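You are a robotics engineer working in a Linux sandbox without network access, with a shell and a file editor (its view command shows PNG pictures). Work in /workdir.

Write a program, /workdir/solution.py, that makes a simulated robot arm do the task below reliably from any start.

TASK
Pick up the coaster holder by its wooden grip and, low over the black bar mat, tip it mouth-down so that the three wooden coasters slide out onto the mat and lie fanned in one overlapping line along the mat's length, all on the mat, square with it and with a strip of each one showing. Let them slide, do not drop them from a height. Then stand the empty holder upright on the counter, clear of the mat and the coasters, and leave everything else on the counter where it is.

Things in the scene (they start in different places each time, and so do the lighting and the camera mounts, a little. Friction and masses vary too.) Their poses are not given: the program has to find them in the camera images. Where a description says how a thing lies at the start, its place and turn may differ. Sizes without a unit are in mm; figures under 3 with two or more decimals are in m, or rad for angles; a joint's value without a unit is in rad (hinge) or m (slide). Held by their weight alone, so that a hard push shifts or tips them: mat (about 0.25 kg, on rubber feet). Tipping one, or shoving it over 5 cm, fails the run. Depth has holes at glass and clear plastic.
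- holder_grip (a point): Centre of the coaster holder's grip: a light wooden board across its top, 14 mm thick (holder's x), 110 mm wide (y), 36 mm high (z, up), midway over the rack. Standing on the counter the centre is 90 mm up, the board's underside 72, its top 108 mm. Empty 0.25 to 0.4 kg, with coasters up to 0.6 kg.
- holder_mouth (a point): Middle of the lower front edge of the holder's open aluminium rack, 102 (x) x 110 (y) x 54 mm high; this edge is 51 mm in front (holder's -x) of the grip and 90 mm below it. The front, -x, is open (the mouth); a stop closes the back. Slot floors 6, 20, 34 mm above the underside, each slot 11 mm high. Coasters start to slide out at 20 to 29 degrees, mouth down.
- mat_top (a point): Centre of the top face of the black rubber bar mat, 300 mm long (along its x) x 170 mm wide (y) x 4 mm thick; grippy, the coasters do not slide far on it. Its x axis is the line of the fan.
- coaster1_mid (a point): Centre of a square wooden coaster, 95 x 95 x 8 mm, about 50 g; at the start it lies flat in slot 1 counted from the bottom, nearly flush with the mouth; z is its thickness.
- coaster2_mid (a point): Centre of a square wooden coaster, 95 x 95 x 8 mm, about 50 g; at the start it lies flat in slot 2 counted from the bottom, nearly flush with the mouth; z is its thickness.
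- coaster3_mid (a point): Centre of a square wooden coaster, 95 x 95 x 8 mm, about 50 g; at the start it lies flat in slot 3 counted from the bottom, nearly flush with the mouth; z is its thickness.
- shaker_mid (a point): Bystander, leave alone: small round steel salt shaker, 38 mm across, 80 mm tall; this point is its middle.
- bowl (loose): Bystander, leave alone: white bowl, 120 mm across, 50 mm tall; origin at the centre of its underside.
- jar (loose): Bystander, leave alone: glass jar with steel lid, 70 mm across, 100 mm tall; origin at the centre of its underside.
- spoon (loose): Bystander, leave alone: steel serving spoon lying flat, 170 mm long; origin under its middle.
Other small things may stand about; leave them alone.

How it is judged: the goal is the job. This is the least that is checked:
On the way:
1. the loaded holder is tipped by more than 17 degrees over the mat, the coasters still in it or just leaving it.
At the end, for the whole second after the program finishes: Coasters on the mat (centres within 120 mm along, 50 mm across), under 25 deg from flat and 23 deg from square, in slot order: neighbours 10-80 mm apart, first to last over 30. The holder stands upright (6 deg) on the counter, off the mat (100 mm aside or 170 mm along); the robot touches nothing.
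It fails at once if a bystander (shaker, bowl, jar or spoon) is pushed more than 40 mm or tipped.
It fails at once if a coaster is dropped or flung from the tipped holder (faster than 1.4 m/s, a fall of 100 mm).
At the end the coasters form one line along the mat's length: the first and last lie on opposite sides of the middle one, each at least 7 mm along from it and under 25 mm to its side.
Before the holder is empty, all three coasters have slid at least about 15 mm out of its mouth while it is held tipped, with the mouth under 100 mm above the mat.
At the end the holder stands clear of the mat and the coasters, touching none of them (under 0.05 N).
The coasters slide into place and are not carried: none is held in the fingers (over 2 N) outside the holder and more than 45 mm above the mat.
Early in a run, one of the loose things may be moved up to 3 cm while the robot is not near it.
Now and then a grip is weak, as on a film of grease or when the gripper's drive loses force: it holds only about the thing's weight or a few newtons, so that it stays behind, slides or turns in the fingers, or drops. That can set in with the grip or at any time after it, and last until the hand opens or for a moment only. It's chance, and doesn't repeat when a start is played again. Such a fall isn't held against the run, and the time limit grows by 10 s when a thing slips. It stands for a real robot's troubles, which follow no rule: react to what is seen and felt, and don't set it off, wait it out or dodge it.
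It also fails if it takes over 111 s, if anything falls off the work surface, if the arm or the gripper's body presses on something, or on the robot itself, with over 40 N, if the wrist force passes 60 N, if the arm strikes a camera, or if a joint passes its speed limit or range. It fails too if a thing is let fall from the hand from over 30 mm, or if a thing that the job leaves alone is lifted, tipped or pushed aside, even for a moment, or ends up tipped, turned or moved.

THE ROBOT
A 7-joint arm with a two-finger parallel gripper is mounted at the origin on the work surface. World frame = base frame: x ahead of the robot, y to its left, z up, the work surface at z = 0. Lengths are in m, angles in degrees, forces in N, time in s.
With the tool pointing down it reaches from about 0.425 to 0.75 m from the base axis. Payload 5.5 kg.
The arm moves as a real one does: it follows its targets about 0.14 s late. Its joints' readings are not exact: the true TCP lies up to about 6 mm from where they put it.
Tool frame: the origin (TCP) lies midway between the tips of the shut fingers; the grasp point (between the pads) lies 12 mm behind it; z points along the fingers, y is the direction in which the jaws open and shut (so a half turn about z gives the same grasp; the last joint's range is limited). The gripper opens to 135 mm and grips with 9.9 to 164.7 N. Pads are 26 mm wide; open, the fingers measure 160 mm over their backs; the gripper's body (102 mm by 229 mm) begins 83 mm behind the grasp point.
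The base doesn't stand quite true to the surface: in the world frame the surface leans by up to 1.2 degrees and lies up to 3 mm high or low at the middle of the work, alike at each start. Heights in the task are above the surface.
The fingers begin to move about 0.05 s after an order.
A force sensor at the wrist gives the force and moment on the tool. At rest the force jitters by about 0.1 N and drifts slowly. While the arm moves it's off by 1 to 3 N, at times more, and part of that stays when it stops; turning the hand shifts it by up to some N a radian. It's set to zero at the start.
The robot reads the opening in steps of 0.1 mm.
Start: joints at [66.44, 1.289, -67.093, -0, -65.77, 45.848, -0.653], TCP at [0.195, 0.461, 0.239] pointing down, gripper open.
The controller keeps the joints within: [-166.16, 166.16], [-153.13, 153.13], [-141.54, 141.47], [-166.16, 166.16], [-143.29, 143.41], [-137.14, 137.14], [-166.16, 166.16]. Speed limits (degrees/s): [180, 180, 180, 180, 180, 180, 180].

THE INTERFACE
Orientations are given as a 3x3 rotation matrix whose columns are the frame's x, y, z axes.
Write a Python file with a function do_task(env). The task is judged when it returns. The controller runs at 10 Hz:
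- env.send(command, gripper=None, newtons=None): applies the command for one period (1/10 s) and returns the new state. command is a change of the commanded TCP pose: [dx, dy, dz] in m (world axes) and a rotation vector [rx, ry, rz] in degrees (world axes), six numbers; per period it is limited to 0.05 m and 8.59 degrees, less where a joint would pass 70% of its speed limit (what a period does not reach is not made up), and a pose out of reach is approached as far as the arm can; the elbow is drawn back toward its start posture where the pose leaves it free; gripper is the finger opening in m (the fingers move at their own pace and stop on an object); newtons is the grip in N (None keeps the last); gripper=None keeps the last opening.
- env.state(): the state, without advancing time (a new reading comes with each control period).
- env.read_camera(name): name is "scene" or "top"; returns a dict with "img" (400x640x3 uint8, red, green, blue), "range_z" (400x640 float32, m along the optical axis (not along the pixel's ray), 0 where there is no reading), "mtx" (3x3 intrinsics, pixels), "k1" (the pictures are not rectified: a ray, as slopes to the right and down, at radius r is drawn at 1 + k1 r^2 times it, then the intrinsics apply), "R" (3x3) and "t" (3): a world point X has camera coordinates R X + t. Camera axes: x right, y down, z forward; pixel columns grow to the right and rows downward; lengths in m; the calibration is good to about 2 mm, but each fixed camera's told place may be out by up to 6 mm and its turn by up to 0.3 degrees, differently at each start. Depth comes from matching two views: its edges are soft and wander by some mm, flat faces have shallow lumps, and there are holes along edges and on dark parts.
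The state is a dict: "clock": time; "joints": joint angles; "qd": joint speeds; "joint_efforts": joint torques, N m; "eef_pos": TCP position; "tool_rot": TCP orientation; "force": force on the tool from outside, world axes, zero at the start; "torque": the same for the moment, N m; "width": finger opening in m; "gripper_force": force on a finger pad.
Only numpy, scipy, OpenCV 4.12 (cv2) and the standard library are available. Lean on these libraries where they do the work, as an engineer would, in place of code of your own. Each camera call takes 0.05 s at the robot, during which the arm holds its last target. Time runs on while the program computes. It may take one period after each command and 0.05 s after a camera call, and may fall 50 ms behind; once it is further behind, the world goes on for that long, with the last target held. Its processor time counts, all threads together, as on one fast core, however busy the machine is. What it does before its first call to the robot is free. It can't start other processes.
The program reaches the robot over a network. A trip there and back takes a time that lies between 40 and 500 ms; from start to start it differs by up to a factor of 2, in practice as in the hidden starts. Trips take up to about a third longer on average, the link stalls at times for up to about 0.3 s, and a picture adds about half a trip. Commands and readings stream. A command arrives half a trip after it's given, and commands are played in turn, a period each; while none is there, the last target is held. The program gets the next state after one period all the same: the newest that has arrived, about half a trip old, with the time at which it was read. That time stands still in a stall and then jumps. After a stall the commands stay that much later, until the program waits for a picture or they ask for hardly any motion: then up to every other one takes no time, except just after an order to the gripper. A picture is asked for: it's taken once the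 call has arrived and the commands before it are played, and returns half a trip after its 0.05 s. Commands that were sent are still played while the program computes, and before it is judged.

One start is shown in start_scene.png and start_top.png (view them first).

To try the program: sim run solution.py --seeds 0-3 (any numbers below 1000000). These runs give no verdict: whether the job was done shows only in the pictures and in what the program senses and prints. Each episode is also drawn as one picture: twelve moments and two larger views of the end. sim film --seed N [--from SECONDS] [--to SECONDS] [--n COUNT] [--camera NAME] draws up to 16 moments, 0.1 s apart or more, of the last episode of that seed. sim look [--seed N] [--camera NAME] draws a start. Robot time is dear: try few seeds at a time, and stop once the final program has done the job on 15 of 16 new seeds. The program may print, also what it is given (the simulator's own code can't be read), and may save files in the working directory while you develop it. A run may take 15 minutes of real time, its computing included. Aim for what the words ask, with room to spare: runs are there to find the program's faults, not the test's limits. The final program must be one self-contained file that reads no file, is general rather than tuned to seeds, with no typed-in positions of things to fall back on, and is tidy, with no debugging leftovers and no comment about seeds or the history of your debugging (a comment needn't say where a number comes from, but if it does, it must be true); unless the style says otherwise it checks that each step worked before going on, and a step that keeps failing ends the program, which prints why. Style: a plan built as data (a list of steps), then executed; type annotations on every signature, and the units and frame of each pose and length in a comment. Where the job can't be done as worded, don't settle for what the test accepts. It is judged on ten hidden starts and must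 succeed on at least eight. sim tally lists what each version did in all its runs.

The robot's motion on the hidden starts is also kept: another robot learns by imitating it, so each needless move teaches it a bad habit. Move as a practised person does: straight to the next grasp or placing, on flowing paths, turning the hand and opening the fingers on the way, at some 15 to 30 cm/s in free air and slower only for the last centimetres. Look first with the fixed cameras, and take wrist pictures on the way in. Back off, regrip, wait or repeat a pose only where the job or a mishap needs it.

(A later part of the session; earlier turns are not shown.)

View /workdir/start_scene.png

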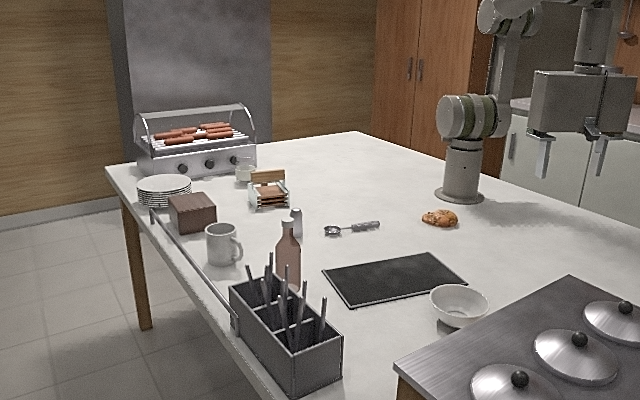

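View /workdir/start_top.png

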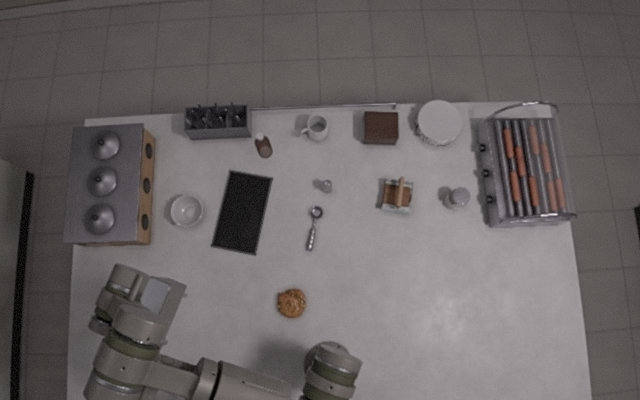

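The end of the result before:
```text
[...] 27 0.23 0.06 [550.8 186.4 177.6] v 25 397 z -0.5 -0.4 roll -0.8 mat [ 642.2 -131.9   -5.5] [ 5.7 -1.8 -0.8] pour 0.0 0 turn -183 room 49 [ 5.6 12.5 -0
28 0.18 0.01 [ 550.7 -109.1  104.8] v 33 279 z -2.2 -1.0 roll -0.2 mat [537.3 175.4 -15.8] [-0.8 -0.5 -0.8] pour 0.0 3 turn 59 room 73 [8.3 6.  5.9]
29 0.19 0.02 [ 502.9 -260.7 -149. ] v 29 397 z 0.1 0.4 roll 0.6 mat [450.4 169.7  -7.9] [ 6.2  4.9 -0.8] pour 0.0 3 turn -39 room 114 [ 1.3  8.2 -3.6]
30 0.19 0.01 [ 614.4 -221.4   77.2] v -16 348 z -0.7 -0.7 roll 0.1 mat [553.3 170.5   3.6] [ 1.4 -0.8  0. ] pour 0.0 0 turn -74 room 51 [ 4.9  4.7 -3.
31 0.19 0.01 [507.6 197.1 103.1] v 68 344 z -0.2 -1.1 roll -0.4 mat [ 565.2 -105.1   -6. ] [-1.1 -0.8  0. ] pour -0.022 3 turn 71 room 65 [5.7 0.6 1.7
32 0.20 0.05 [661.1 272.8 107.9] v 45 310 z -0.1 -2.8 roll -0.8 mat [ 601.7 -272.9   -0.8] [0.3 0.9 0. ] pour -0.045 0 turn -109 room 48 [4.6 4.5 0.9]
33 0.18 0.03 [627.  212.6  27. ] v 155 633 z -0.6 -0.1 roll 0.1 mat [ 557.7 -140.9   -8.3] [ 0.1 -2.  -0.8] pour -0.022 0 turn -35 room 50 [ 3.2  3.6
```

```bash
cd /workdir; cat > dev/wrap.py <<'E'

# ---- dev logging wrapper (appended to a copy of solution.py)
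import pickle as _pk, os as _os
np.set_printoptions(precision=1,suppress=True,linewidth=200)
_do=do_task
class _Env:
    def __init__(s,e): s.e=e; s.log=[]; s.pics=[]
    def state(s): return s.e.state()
    def send(s,c,g=None,n=None):
        st=s.e.send(c,g,n); s.log.append((st,np.array(c),g)); return st
    def read_camera(s,n):
        p=s.e.read_camera(n); s.pics.append((n,len(s.log),p)); return p
def do_task(env):
    e=_Env(env)
    try: _do(e)
    finally:
        e.read_camera('scene'); e.read_camera('top')
        i=0
        while _os.path.exists(f'/workdir/data/r{i}.pkl'): i+=1
        _pk.dump((e.log,e.pics),open(f'/workdir/data/r{i}.pkl','wb')); print('log',i)
E
cat solution.py dev/wrap.py > dev/run.py; sim run dev/run.py --seeds 2
```

```text
seed 2: ran (21.11 s, 0.07 s of it while the program computed)
  peaks (forces smoothed over 0.04 s; joint_speed as a share of its limit): {'wrist_N': 16.74, 'joint_speed': 0.28}
  printed:
    survey 0.77
    approach 4.38
    aim 4.73
    grasp 6.62
    carry 8.82
    inspect [ 4.2 -5.3  5.5  0.6  0.   0.2] 186.54736328125 144.85858154296875 [16. 14.  0.  0.  0.  0.]
    inspect 9.28
    tip 13.18
    set_down 16.58
    release 18.17
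    fan (array([-0.,  0.]), array([0.2, 0.1]))
    verify 18.73
    log 0
seed 2 drawn, picture: /workdir/pics/film_36_2.png
1 run
```

View /workdir/pics/film_36_2.png

```bash
cd /workdir; sim film --seed 2 --from 10.2 --to 13.3 --n 16; cat > dev/show.py <<'E'
import pickle,sys,numpy as np
from scipy.spatial.transform import Rotation as Ro
np.set_printoptions(precision=1,suppress=True,linewidth=200,floatmode='fixed')
L,P=pickle.load(open(f'/workdir/data/r{sys.argv[1]}.pkl','rb')); a,b=float(sys.argv[2]),float(sys.argv[3])
for s,c,g in L:
    if a<=s['clock']<=b: print('%.2f'%s['clock'],s['eef_pos']*1e3,'tilt %.1f'%np.degrees(np.arccos(-s['tool_rot'][2,2])),'F',s['force'],'T',s['torque']*100,'w %.1f g %.1f'%(s['width']*1e3,s['gripper_force']),'cmd',c[:3]*1e3,g or '')
E
python3 dev/show.py 0 4.5 17.5
```

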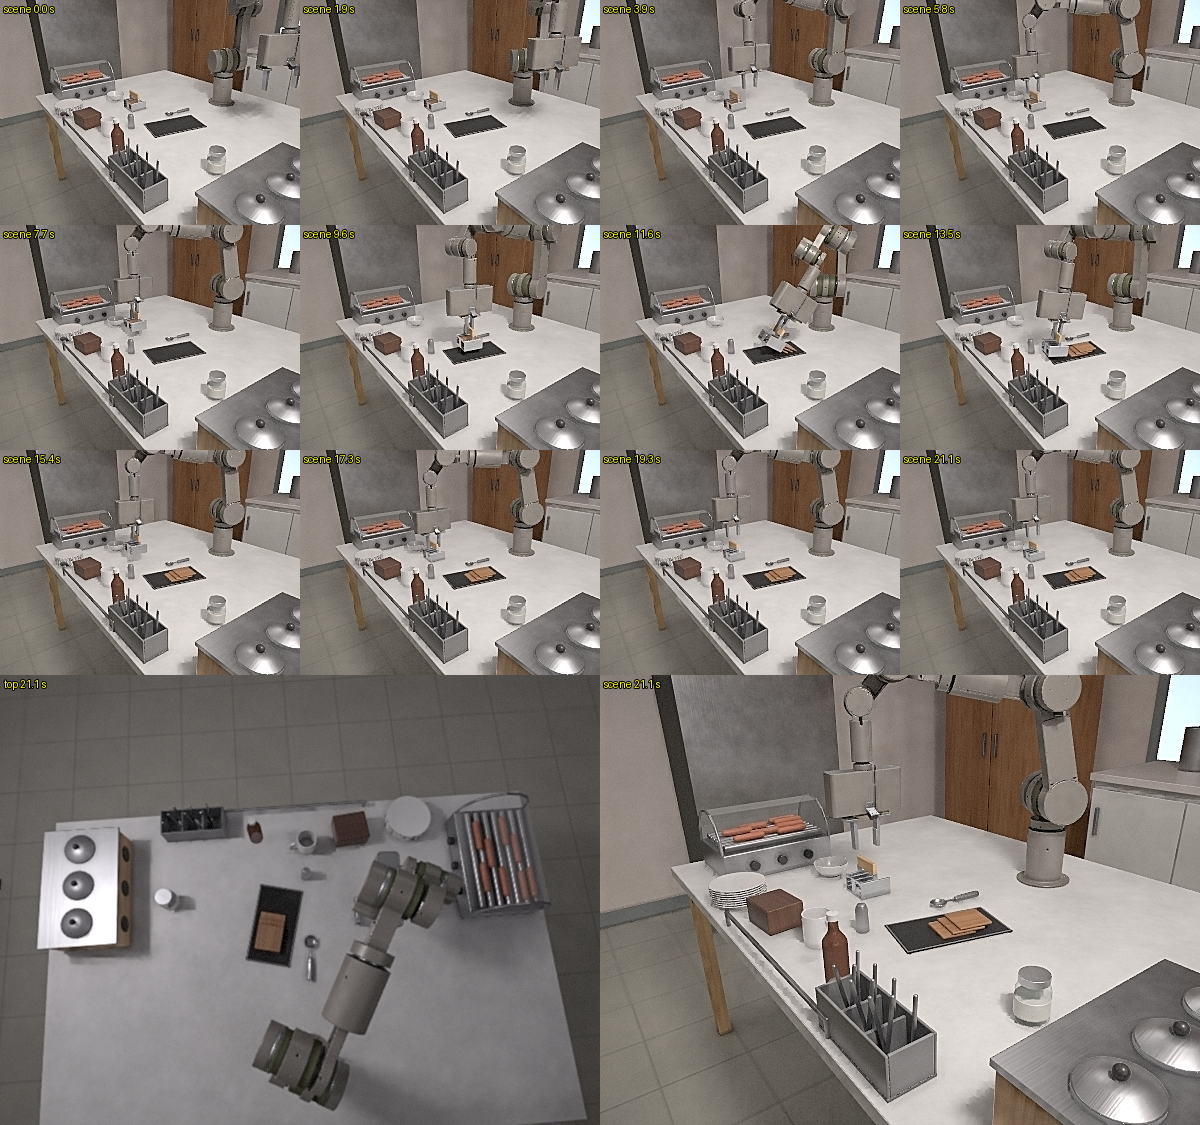

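```text
picture: /workdir/pics/part_1_2.png
4.90 [ 512.4 -265.5  148.3] tilt 0.8 F [ 0.1  0.2 -0.0] T [ 3.1 -1.0 -0.4] w 60.0 g 0.0 cmd [ 0.0  0.0 -0.9] 
4.99 [ 512.4 -265.8  148.3] tilt 0.8 F [ 0.1  0.3 -0.2] T [ 3.4 -1.1 -0.4] w 60.0 g 0.0 cmd [ 0.1  0.0 -3.5] 
5.12 [ 512.3 -266.0  148.2] tilt 0.8 F [0.2 0.2 0.1] T [ 1.2 -0.6 -0.2] w 60.0 g 0.0 cmd [ 0.2  0.0 -7.0] 
5.23 [ 512.3 -266.1  148.1] tilt 0.8 F [0.1 0.3 0.0] T [ 3.4 -0.1 -0.1] w 60.0 g 0.0 cmd [  0.1  -0.0 -10.5] 
5.33 [ 512.5 -266.3  148.0] tilt 0.8 F [ 0.1  0.3 -0.1] T [ 2.2 -0.5 -1.3] w 60.0 g 0.0 cmd [  0.1  -0.1 -13.1] 
5.42 [ 512.4 -266.2  147.3] tilt 0.8 F [0.3 0.4 1.3] T [-1.6 -8.9 -0.6] w 60.0 g 0.0 cmd [ -0.0  -0.1 -13.5] 
5.51 [ 512.2 -266.1  142.1] tilt 0.8 F [-0.9  0.3  1.0] T [ 2.7 -0.9 -0.2] w 60.0 g 0.0 cmd [ -0.1  -0.1 -11.3] 
5.62 [ 512.6 -266.4  130.9] tilt 0.8 F [0.1 0.3 0.7] T [ 3.2 -2.0 -1.2] w 60.0 g 0.0 cmd [-0.1 -0.1 -8.0] 
5.72 [ 512.6 -266.4  117.0] tilt 0.8 F [ 0.6 -0.1  0.8] T [ 3.4 -1.0 -0.5] w 60.0 g 0.0 cmd [-0.0 -0.1 -4.5] 
5.83 [ 512.5 -266.4  102.7] tilt 0.8 F [ 0.4  0.7 -0.1] T [ 1.9 -0.8 -1.4] w 60.0 g 0.0 cmd [-0.0 -0.0 -1.6] 
5.92 [ 512.5 -266.4   92.9] tilt 0.8 F [-0.1 -0.7 -0.2] T [ 2.3 -1.0 -0.2] w 60.0 g 0.0 cmd [-0.0 -0.0 -0.1] 
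5.98 [ 512.4 -266.3   86.5] tilt 0.8 F [ 0.3  0.4 -0.7] T [ 3.3 -0.9  0.4] w 60.0 g 0.0 cmd [ 0.0  0.0 -0.0] 
6.11 [ 512.3 -266.6   78.5] tilt 0.8 F [-0.0  0.2 -0.4] T [ 1.3 -0.5 -1.1] w 60.0 g 0.0 cmd [0.0 0.0 0.0] 
6.21 [ 512.3 -266.9   75.6] tilt 0.8 F [ 0.0  0.3 -0.4] T [ 3.0  0.3 -0.8] w 60.0 g 0.0 cmd [0.0 0.0 0.0] 
6.33 [ 512.4 -267.0   74.6] tilt 0.8 F [ 0.2  0.2 -0.0] T [ 2.6 -0.6 -0.8] w 54.4 g 0.0 cmd [0.0 0.0 0.0] 
6.42 [ 512.4 -267.0   74.4] tilt 0.8 F [ 0.2  0.1 -0.1] T [ 2.8 -1.1 -0.5] w 38.1 g 0.0 cmd [0.0 0.0 0.0] 
6.53 [ 512.3 -267.0   74.3] tilt 0.8 F [-0.9 -0.4 -0.2] T [-3.2 26.1 -1.6] w 14.9 g 0.4 cmd [0.0 0.0 0.0] 
6.62 [ 512.4 -267.0   74.3] tilt 0.8 F [1.0 0.1 2.4] T [ 0.8  3.0 -4.0] w 14.0 g 20.0 cmd [0.0 0.0 0.0] 
6.72 [ 512.4 -267.0   74.3] tilt 0.8 F [0.8 0.4 2.3] T [ 4.6  4.7 -3.3] w 14.0 g 20.0 cmd [0.0 0.0 0.9] 
6.83 [ 512.4 -267.0   74.3] tilt 0.8 F [0.8 0.3 2.3] T [ 5.1  4.5 -3.5] w 14.0 g 20.0 cmd [0.0 0.0 3.5] 
6.92 [ 512.4 -267.0   74.3] tilt 0.8 F [0.9 0.4 2.3] T [ 3.8  4.4 -3.0] w 14.0 g 20.0 cmd [0.1 0.1 7.0] 
6.99 [ 512.4 -267.0   74.3] tilt 0.8 F [0.8 0.3 2.4] T [ 5.5  4.8 -3.6] w 14.0 g 20.0 cmd [ 0.1  0.5 10.3] 
7.12 [ 512.4 -267.0   74.3] tilt 0.8 F [0.9 0.3 2.3] T [ 5.2  4.3 -4.3] w 14.0 g 20.0 cmd [ 0.0  3.8 11.0] 
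7.21 [ 512.4 -267.0   74.4] tilt 0.8 F [-1.5  0.7 -2.7] T [12.7 55.2 -4.0] w 14.0 g 19.9 cmd [-0.1  9.7  8.5] 
7.33 [ 514.1 -267.8   79.5] tilt 0.8 F [ 0.1 -0.4 -4.7] T [-6.6 -8.1 -0.9] w 13.9 g 19.9 cmd [-0.3 16.5  4.6] 
7.43 [ 511.9 -266.7   88.5] tilt 0.9 F [-0.2 -0.3 -4.9] T [ 4.9  2.4 -0.8] w 13.9 g 19.9 cmd [-0.4 22.6  1.0] 
7.51 [ 511.2 -265.1   97.1] tilt 0.9 F [ 0.5 -1.3 -4.6] T [-16.9   5.8  -0.4] w 13.9 g 19.9 cmd [-0.5 26.4 -1.1] 
7.62 [ 512.0 -255.8  109.8] tilt 0.9 F [ 0.2 -1.6 -3.8] T [-16.1   2.1  -0.1] w 13.9 g 19.9 cmd [-0.5 27.0 -1.5] 
7.71 [ 514.1 -244.4  118.2] tilt 0.8 F [ 1.4 -2.2 -2.8] T [-26.8 -28.4   0.1] w 13.9 g 19.9 cmd [-0.5 27.0 -1.5] 
7.80 [ 514.0 -226.2  123.4] tilt 0.8 F [ 0.1 -1.4 -2.1] T [-16.6 -11.0   0.3] w 13.9 g 19.9 cmd [-0.5 27.0 -1.5] 
7.92 [ 511.2 -195.0  123.7] tilt 0.9 F [-0.8 -0.6 -3.2] T [0.3 3.9 0.3] w 13.9 g 19.9 cmd [-0.5 27.0 -1.5] 
8.03 [ 511.1 -168.9  122.7] tilt 0.9 F [-0.2 -0.1 -3.4] T [ 1.0 -1.8 -0.9] w 13.9 g 19.9 cmd [-0.5 27.0 -1.5] 
8.10 [ 510.7 -148.9  121.7] tilt 0.9 F [ 1.2 -0.1 -2.1] T [3.2 0.2 0.0] w 13.9 g 19.9 cmd [-0.5 27.0 -1.5] 
8.23 [ 510.1 -113.3  119.7] tilt 1.0 F [ 0.1  0.0 -3.8] T [ 2.9  0.3 -0.2] w 13.9 g 19.9 cmd [-0.5 27.0 -1.5] 
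8.33 [509.6 -86.6 118.3] tilt 1.0 F [ 0.1  0.3 -3.5] T [ 3.6  0.2 -0.4] w 13.9 g 19.9 cmd [-0.5 26.0 -1.4] 
8.43 [509.2 -62.1 116.9] tilt 1.0 F [ 0.8 -1.0 -4.2] T [ 4.0 -0.1 -0.3] w 13.9 g 19.9 cmd [-0.4 21.7 -1.2] 
8.53 [508.7 -35.4 115.5] tilt 1.0 F [ 1.2 -0.6 -3.9] T [ 3.8  0.8 -0.5] w 13.9 g 19.9 cmd [-0.3 15.3 -0.8] 
8.57 [508.5 -22.1 114.7] tilt 1.0 F [ 0.4 -0.7 -5.1] T [ 4.7  1.4 -0.2] w 13.9 g 19.9 cmd [-0.2  8.5 -0.5] 
8.72 [507.7  14.5 112.8] tilt 1.1 F [ 0.7  0.6 -5.5] T [13.1  0.7 -0.3] w 13.9 g 19.9 cmd [-0.1  2.9 -0.2] 
8.82 [506.5  38.4 112.6] tilt 1.0 F [-0.5  0.3 -4.4] T [19.7  0.4 -0.5] w 13.9 g 19.9 cmd [-0.0  0.1 -0.0] 
9.39 [506.4  75.0 107.0] tilt 0.8 F [ 0.0 -0.1 -4.0] T [3.0 2.7 0.3] w 13.9 g 19.9 cmd [-0.1  0.4 -0.2] 
9.44 [506.2  75.2 106.5] tilt 0.8 F [ 0.2 -0.0 -4.0] T [ 2.9  1.8 -0.4] w 13.9 g 19.9 cmd [-0.5  1.6 -0.8] 
9.57 [506.1  75.5 105.8] tilt 0.8 F [ 0.1 -0.3 -4.1] T [ 1.7  0.3 -0.1] w 13.9 g 19.9 cmd [-1.0  3.1 -1.6] 
9.62 [506.1  75.7 105.5] tilt 0.8 F [ 0.0 -0.3 -3.8] T [-0.4 -0.7  0.5] w 13.9 g 19.9 cmd [-1.5  4.6 -2.3] 
9.76 [504.7  77.5 101.6] tilt 0.8 F [-0.1 -0.9 -5.5] T [-5.9  3.3 -0.8] w 13.9 g 19.9 cmd [-2.1  5.4 -2.5] 
9.88 [504.1  82.9 100.4] tilt 0.8 F [-0.3  0.9 -4.5] T [18.6 15.2  0.0] w 13.9 g 19.9 cmd [-2.9  4.8 -1.8] 
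9.97 [504.6  85.2 100.0] tilt 2.3 F [ 0.3 -1.0 -3.1] T [-2.9 11.3 -0.1] w 13.9 g 19.9 cmd [-3.8  3.6 -0.7] 
10.06 [504.5  89.1  98.6] tilt 4.6 F [ 1.1 -0.3 -2.7] T [ 5.2 10.4 -0.6] w 13.9 g 19.9 cmd [-4.6  2.5  0.3] 
10.19 [501.1  95.9  95.7] tilt 8.7 F [-0.4 -0.6 -4.0] T [13.2 44.4 -0.6] w 13.9 g 19.9 cmd [-5.2  1.6  0.9] 
10.29 [497.6 100.6  94.1] tilt 12.2 F [ 0.6 -0.7 -4.4] T [18.3 61.3 -0.4] w 13.9 g 19.9 cmd [-5.4  1.4  0.9] 
10.38 [493.6 104.0  93.3] tilt 15.4 F [-0.4  0.4 -3.8] T [23.5 78.4 -0.9] w 13.9 g 19.9 cmd [-4.6  1.2  0.6] 
10.47 [488.9 106.5  93.3] tilt 18.6 F [-0.5  0.3 -4.1] T [28.5 94.9 -0.3] w 13.9 g 19.9 cmd [-3.4  0.9  0.4] 
10.58 [482.7 108.5  93.7] tilt 22.5 F [ 0.1  0.3 -3.8] T [ 31.6 114.1  -0.6] w 13.9 g 19.9 cmd [-2.0  0.5  0.2] 
10.68 [477.2 109.5  94.2] tilt 25.8 F [-0.4  0.6 -4.2] T [ 34.9 132.4  -1.3] w 13.9 g 19.9 cmd [-0.8  0.2  0.1] 
10.78 [473.1 110.1  94.7] tilt 28.5 F [-0.2  0.1 -3.7] T [ 33.8 139.8  -4.1] w 13.9 g 19.9 cmd [ 0.0 -0.0  0.1] 
10.88 [469.9 110.7  95.4] tilt 31.0 F [-1.0 -0.2 -3.3] T [ 36.7 147.5  -2.8] w 13.9 g 19.9 cmd [ 0.9 -0.2  0.6] 
10.97 [468.3 111.1  95.8] tilt 32.3 F [-0.4  0.2 -3.0] T [ 35.1 147.5  -4.9] w 13.9 g 19.9 cmd [ 2.2 -0.5  1.5] 
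11.07 [467.7 111.0  96.4] tilt 33.0 F [-0.4  0.3 -2.6] T [ 40.9 144.1  -0.8] w 13.9 g 19.9 cmd [ 3.6 -0.9  2.5] 
11.18 [468.0 109.9  97.5] tilt 33.3 F [-0.4  0.4 -2.7] T [ 41.7 141.2   0.7] w 13.9 g 19.9 cmd [ 4.9 -1.2  3.3] 
11.27 [468.6 109.2  98.2] tilt 33.5 F [-0.3 -0.2 -2.6] T [ 35.3 141.9  -4.7] w 13.9 g 19.9 cmd [ 5.7 -1.4  3.4] 
11.39 [469.3 107.0  98.6] tilt 33.5 F [-1.3 -0.4 -4.3] T [ 39.9 163.0  -2.7] w 13.9 g 19.9 cmd [ 6.0 -1.5  2.6] 
11.47 [472.6 104.5 101.9] tilt 33.6 F [-1.2 -0.1 -2.9] T [ 34.8 156.3  -6.7] w 13.9 g 19.9 cmd [ 6.3 -1.6  1.6] 
11.59 [481.3 102.8 108.3] tilt 33.9 F [ 0.8 -0.3 -2.5] T [ 28.7 130.4  -5.8] w 13.9 g 19.9 cmd [ 6.6 -1.6  0.6] 
11.68 [486.3 103.0 111.1] tilt 33.8 F [-0.8 -0.0 -3.1] T [ 34.3 142.9  -2.5] w 13.9 g 19.9 cmd [ 6.7 -1.7 -0.1] 
11.73 [489.7 103.3 112.5] tilt 33.5 F [-0.7  0.9 -2.4] T [ 36.2 143.3  -2.4] w 13.9 g 19.9 cmd [ 6.7 -1.7 -0.7] 
11.89 [499.7 101.0 115.6] tilt 32.2 F [-0.5 -0.4 -2.4] T [ 33.6 135.5  -3.6] w 13.9 g 19.9 cmd [ 6.5 -1.6 -1.4] 
11.97 [504.5  99.5 116.2] tilt 31.2 F [-0.4  0.8 -1.8] T [ 35.9 133.3  -2.3] w 13.9 g 19.9 cmd [ 6.4 -1.6 -2.1] 
12.07 [511.1  97.8 116.4] tilt 29.6 F [-0.0  0.4 -2.6] T [ 34.0 126.4  -3.2] w 13.9 g 19.9 cmd [ 6.2 -1.6 -2.6] 
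12.18 [518.2  95.8 115.8] tilt 27.7 F [-0.0  0.4 -3.0] T [ 29.8 119.6  -1.9] w 13.9 g 19.9 cmd [ 6.2 -1.6 -2.8] 
12.27 [524.3  94.2 114.7] tilt 25.9 F [ 0.3 -0.6 -2.3] T [ 29.0 112.2  -1.8] w 13.9 g 19.9 cmd [ 6.2 -1.6 -2.7] 
12.34 [529.2  92.8 113.4] tilt 24.4 F [-0.1  0.1 -2.2] T [ 27.8 106.6  -1.9] w 13.9 g 19.9 cmd [ 6.3 -1.6 -2.5] 
12.48 [538.3  90.4 110.0] tilt 21.5 F [ 0.1 -0.8 -2.5] T [24.6 96.1 -1.7] w 13.9 g 19.9 cmd [ 6.4 -1.6 -2.2] 
12.54 [542.0  89.4 108.5] tilt 20.2 F [-0.2 -0.2 -3.0] T [22.6 90.4 -1.3] w 13.9 g 19.9 cmd [ 6.5 -1.7 -1.6] 
12.68 [550.9  87.1 104.6] tilt 17.3 F [-0.3  0.1 -2.0] T [19.7 79.3 -1.9] w 13.9 g 19.9 cmd [ 6.6 -1.7 -0.9] 
12.78 [557.4  85.5 102.0] tilt 15.5 F [ 0.6  1.0 -2.2] T [23.6 67.8 -0.1] w 13.9 g 19.9 cmd [ 6.2 -1.6 -0.4] 
12.83 [560.6  84.6 100.8] tilt 14.7 F [ 0.3  0.8 -1.7] T [16.9 61.3 -1.7] w 13.9 g 19.9 cmd [ 5.0 -1.2  0.0] 
12.98 [570.4  82.1  98.0] tilt 12.6 F [ 0.3 -0.7 -2.4] T [15.5 54.1 -1.3] w 13.9 g 19.9 cmd [ 3.3 -0.8  0.1] 
13.04 [574.2  81.1  97.2] tilt 12.0 F [-0.1  0.1 -1.9] T [14.3 50.7  0.4] w 13.9 g 19.9 cmd [ 1.6 -0.4  0.1] 
13.18 [582.8  78.9  96.1] tilt 10.9 F [ 0.7 -0.4 -2.7] T [11.9 41.7 -0.7] w 13.9 g 19.9 cmd [ 0.4 -0.1  0.0] 
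13.26 [585.9  78.0  95.8] tilt 10.4 F [ 0.3  1.0 -2.1] T [12.0 41.7 -0.7] w 13.9 g 19.9 cmd [0.0 0.0 0.9] 
13.37 [589.3  77.3  95.5] tilt 10.0 F [ 0.4  0.1 -2.5] T [12.3 40.9 -0.2] w 13.9 g 19.9 cmd [0.0 0.0 3.5] 
13.46 [591.0  76.9  95.4] tilt 9.8 F [ 0.2 -0.2 -2.0] T [12.1 39.4 -0.9] w 13.9 g 19.9 cmd [ 0.0 -0.2  7.2] 
13.57 [591.8  76.7  95.4] tilt 9.7 F [-0.1  0.0 -2.5] T [12.8 40.7 -1.4] w 13.9 g 19.9 cmd [-0.4 -2.1 11.9] 
13.69 [592.1  76.8  96.6] tilt 9.7 F [-0.1 -0.0 -2.7] T [11.9 44.0 -0.7] w 13.9 g 19.9 cmd [-1.2 -5.5 16.2] 
13.76 [592.6  76.9  98.4] tilt 9.7 F [-0.2 -0.2 -3.1] T [13.4 45.3 -0.3] w 13.9 g 19.9 cmd [ -2.4 -10.6  16.9] 
13.88 [594.0  76.9 104.6] tilt 9.8 F [ 0.4  0.4 -3.2] T [18.1 35.3  0.3] w 13.9 g 19.9 cmd [ -3.7 -16.5  14.1] 
13.98 [592.2  74.5 113.5] tilt 9.4 F [ 0.2  0.9 -3.8] T [21.2 44.2  1.6] w 13.9 g 19.9 cmd [ -4.9 -21.4   9.5] 
14.06 [590.6  71.0 123.7] tilt 9.2 F [-0.1  0.8 -2.7] T [24.9 44.7  1.2] w 13.9 g 19.9 cmd [ -5.7 -24.4   4.3] 
14.18 [588.9  59.7 145.3] tilt 9.0 F [ 0.1  1.1 -1.1] T [24.9 35.2  1.3] w 13.9 g 19.9 cmd [ -6.1 -26.0   0.1] 
14.28 [585.9  44.8 160.2] tilt 8.6 F [ 0.3  1.4 -1.7] T [23.0 33.9  1.5] w 13.9 g 19.9 cmd [ -6.1 -26.0  -2.2] 
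14.37 [582.3  28.6 169.3] tilt 8.2 F [ 1.1  0.5 -1.6] T [19.9 33.1  1.3] w 13.9 g 19.9 cmd [ -6.0 -25.8  -4.1] 
14.48 [576.2   1.8 176.6] tilt 7.4 F [-0.7 -0.1 -0.9] T [15.1 31.1 -0.1] w 13.9 g 19.9 cmd [ -6.0 -25.5  -5.8] 
14.58 [570.3 -23.3 178.3] tilt 6.7 F [-0.7  1.4 -2.1] T [ 9.7 27.3 -1.2] w 13.9 g 19.9 cmd [ -6.0 -25.4  -7.0] 
14.68 [564.9 -46.9 178.3] tilt 6.0 F [ 0.4  1.1 -1.5] T [ 8.0 28.8 -0.9] w 13.9 g 19.9 cmd [ -6.0 -25.3  -7.2] 
14.78 [559.0 -74.9 177.9] tilt 5.6 F [-0.6  0.6 -0.5] T [ 7.2 25.3 -0.0] w 13.9 g 19.9 cmd [ -6.0 -25.3  -7.2] 
14.87 [554.2 -96.3 174.7] tilt 5.0 F [ 0.5  0.0 -2.5] T [ 5.8 19.7 -0.4] w 13.9 g 19.9 cmd [ -5.9 -25.2  -7.3] 
14.99 [ 545.3 -127.7  166.6] tilt 4.0 F [-0.9 -0.5 -2.1] T [ 6.1 16.4 -0.2] w 13.9 g 19.9 cmd [ -5.4 -22.8  -7.9] 
15.07 [ 539.3 -146.3  161.0] tilt 3.3 F [-1.1 -0.6 -1.6] T [ 7.0 26.1 -1.3] w 13.9 g 19.9 cmd [ -4.2 -17.8  -9.3] 
15.18 [ 532.5 -173.5  153.2] tilt 2.4 F [-0.8  1.3 -2.4] T [ 3.5 13.2 -0.3] w 13.9 g 19.9 cmd [ -2.7 -11.4 -10.9] 
15.28 [ 527.1 -198.0  146.0] tilt 1.7 F [-1.3  0.1 -1.9] T [-0.4 10.9 -0.0] w 13.9 g 19.9 cmd [ -1.3  -5.4 -11.4] 
15.37 [ 522.4 -218.4  138.9] tilt 1.2 F [-0.7  0.5 -1.2] T [-7.5  9.5 -1.3] w 13.9 g 19.9 cmd [ -0.3  -1.2 -10.4] 
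15.47 [ 518.0 -238.0  129.3] tilt 0.6 F [-0.6 -1.8 -1.3] T [-13.0   3.4  -1.3] w 13.9 g 19.9 cmd [-0.1 -0.1 -8.0] 
15.57 [ 514.3 -250.1  119.7] tilt 0.2 F [-0.9 -0.4 -2.3] T [-8.5 12.8 -1.0] w 13.9 g 19.9 cmd [-0.0 -0.1 -4.9] 
15.63 [ 513.5 -255.6  114.7] tilt 0.3 F [-0.6 -0.1 -0.9] T [-2.8 10.2  0.1] w 13.9 g 19.9 cmd [-0.0 -0.0 -2.5] 
15.76 [ 513.5 -264.0  100.0] tilt 0.6 F [ 0.4  0.3 -1.8] T [-9.5 -1.3 -1.2] w 13.9 g 19.9 cmd [-0.0 -0.0 -1.2] 
15.88 [ 512.2 -265.6   86.5] tilt 0.7 F [ 0.1  0.4 -2.6] T [ 1.4  1.9 -0.4] w 13.9 g 19.9 cmd [-0.0 -0.0 -0.4] 
15.97 [ 511.9 -266.0   80.5] tilt 0.7 F [ 0.5 -0.3 -2.9] T [ 3.5  1.7 -0.6] w 13.9 g 19.9 cmd [-0.0 -0.0 -0.0] 
16.07 [ 511.7 -266.4   76.2] tilt 0.8 F [ 0.3  0.5 -2.7] T [ 3.1  1.1 -0.3] w 13.9 g 19.9 cmd [0.0 0.0 0.0] 
16.14 [ 511.7 -266.6   74.4] tilt 0.8 F [0.6 0.9 3.4] T [ 10.2 -19.7  -0.0] w 14.0 g 19.9 cmd [0.0 0.0 0.0] 
16.24 [ 511.9 -266.7   74.2] tilt 0.8 F [-0.9  4.1 15.4] T [90.8 55.7 -2.5] w 14.0 g 20.0 cmd [0.0 0.0 0.0] 
16.38 [ 511.9 -266.7   74.2] tilt 0.8 F [-0.8  4.0 16.1] T [90.0 54.6 -1.9] w 14.0 g 20.0 cmd [0.0 0.0 0.0] 
16.48 [ 511.9 -266.7   74.2] tilt 0.8 F [-0.9  4.1 16.4] T [90.2 54.0 -2.4] w 14.0 g 20.0 cmd [0.0 0.0 0.0] 
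16.58 [ 511.9 -266.7   74.2] tilt 0.8 F [-0.8  4.1 16.4] T [89.8 54.0 -2.1] w 14.0 g 20.0 cmd [0.0 0.0 0.0] 
16.65 [ 511.9 -266.7   74.2] tilt 0.8 F [-0.9  4.1 16.4] T [89.5 53.4 -3.5] w 14.0 g 20.0 cmd [0.0 0.0 0.0] 0.06
16.73 [ 511.9 -266.7   74.2] tilt 0.8 F [-0.8  4.1 16.4] T [90.3 53.2 -2.7] w 14.0 g 20.0 cmd [0.0 0.0 0.0] 
16.79 [ 511.9 -266.7   74.2] tilt 0.8 F [-0.8  4.1 16.3] T [89.5 53.4 -2.2] w 14.0 g 20.0 cmd [0.0 0.0 0.0] 
16.98 [ 512.3 -267.0   73.6] tilt 0.8 F [ 1.1  0.5 -0.2] T [ 6.4 -8.9 -0.4] w 18.4 g 0.0 cmd [0.0 0.0 0.0] 
17.08 [ 512.2 -266.9   72.7] tilt 0.8 F [ 0.1  0.6 -0.0] T [ 3.6 -0.3  0.6] w 37.5 g 0.0 cmd [0.0 0.0 0.0] 
17.18 [ 512.1 -266.8   72.5] tilt 0.8 F [-0.1  0.2 -0.1] T [ 3.4 -0.4 -0.8] w 54.5 g 0.0 cmd [0.0 0.0 0.9] 
17.27 [ 512.0 -266.8   72.4] tilt 0.8 F [0.1 0.3 0.0] T [ 2.1 -1.0 -0.1] w 59.3 g 0.0 cmd [0.0 0.0 3.5] 
17.35 [ 512.0 -266.8   72.3] tilt 0.8 F [0.1 0.4 0.0] T [ 3.2 -1.2 -0.4] w 59.9 g 0.0 cmd [0.1 0.1 7.0] 
17.46 [ 511.7 -267.4   72.3] tilt 0.8 F [ 0.0  0.1 -0.2] T [ 1.7 -0.1 -0.5] w 60.0 g 0.0 cmd [ 0.1  0.1 10.5]
```

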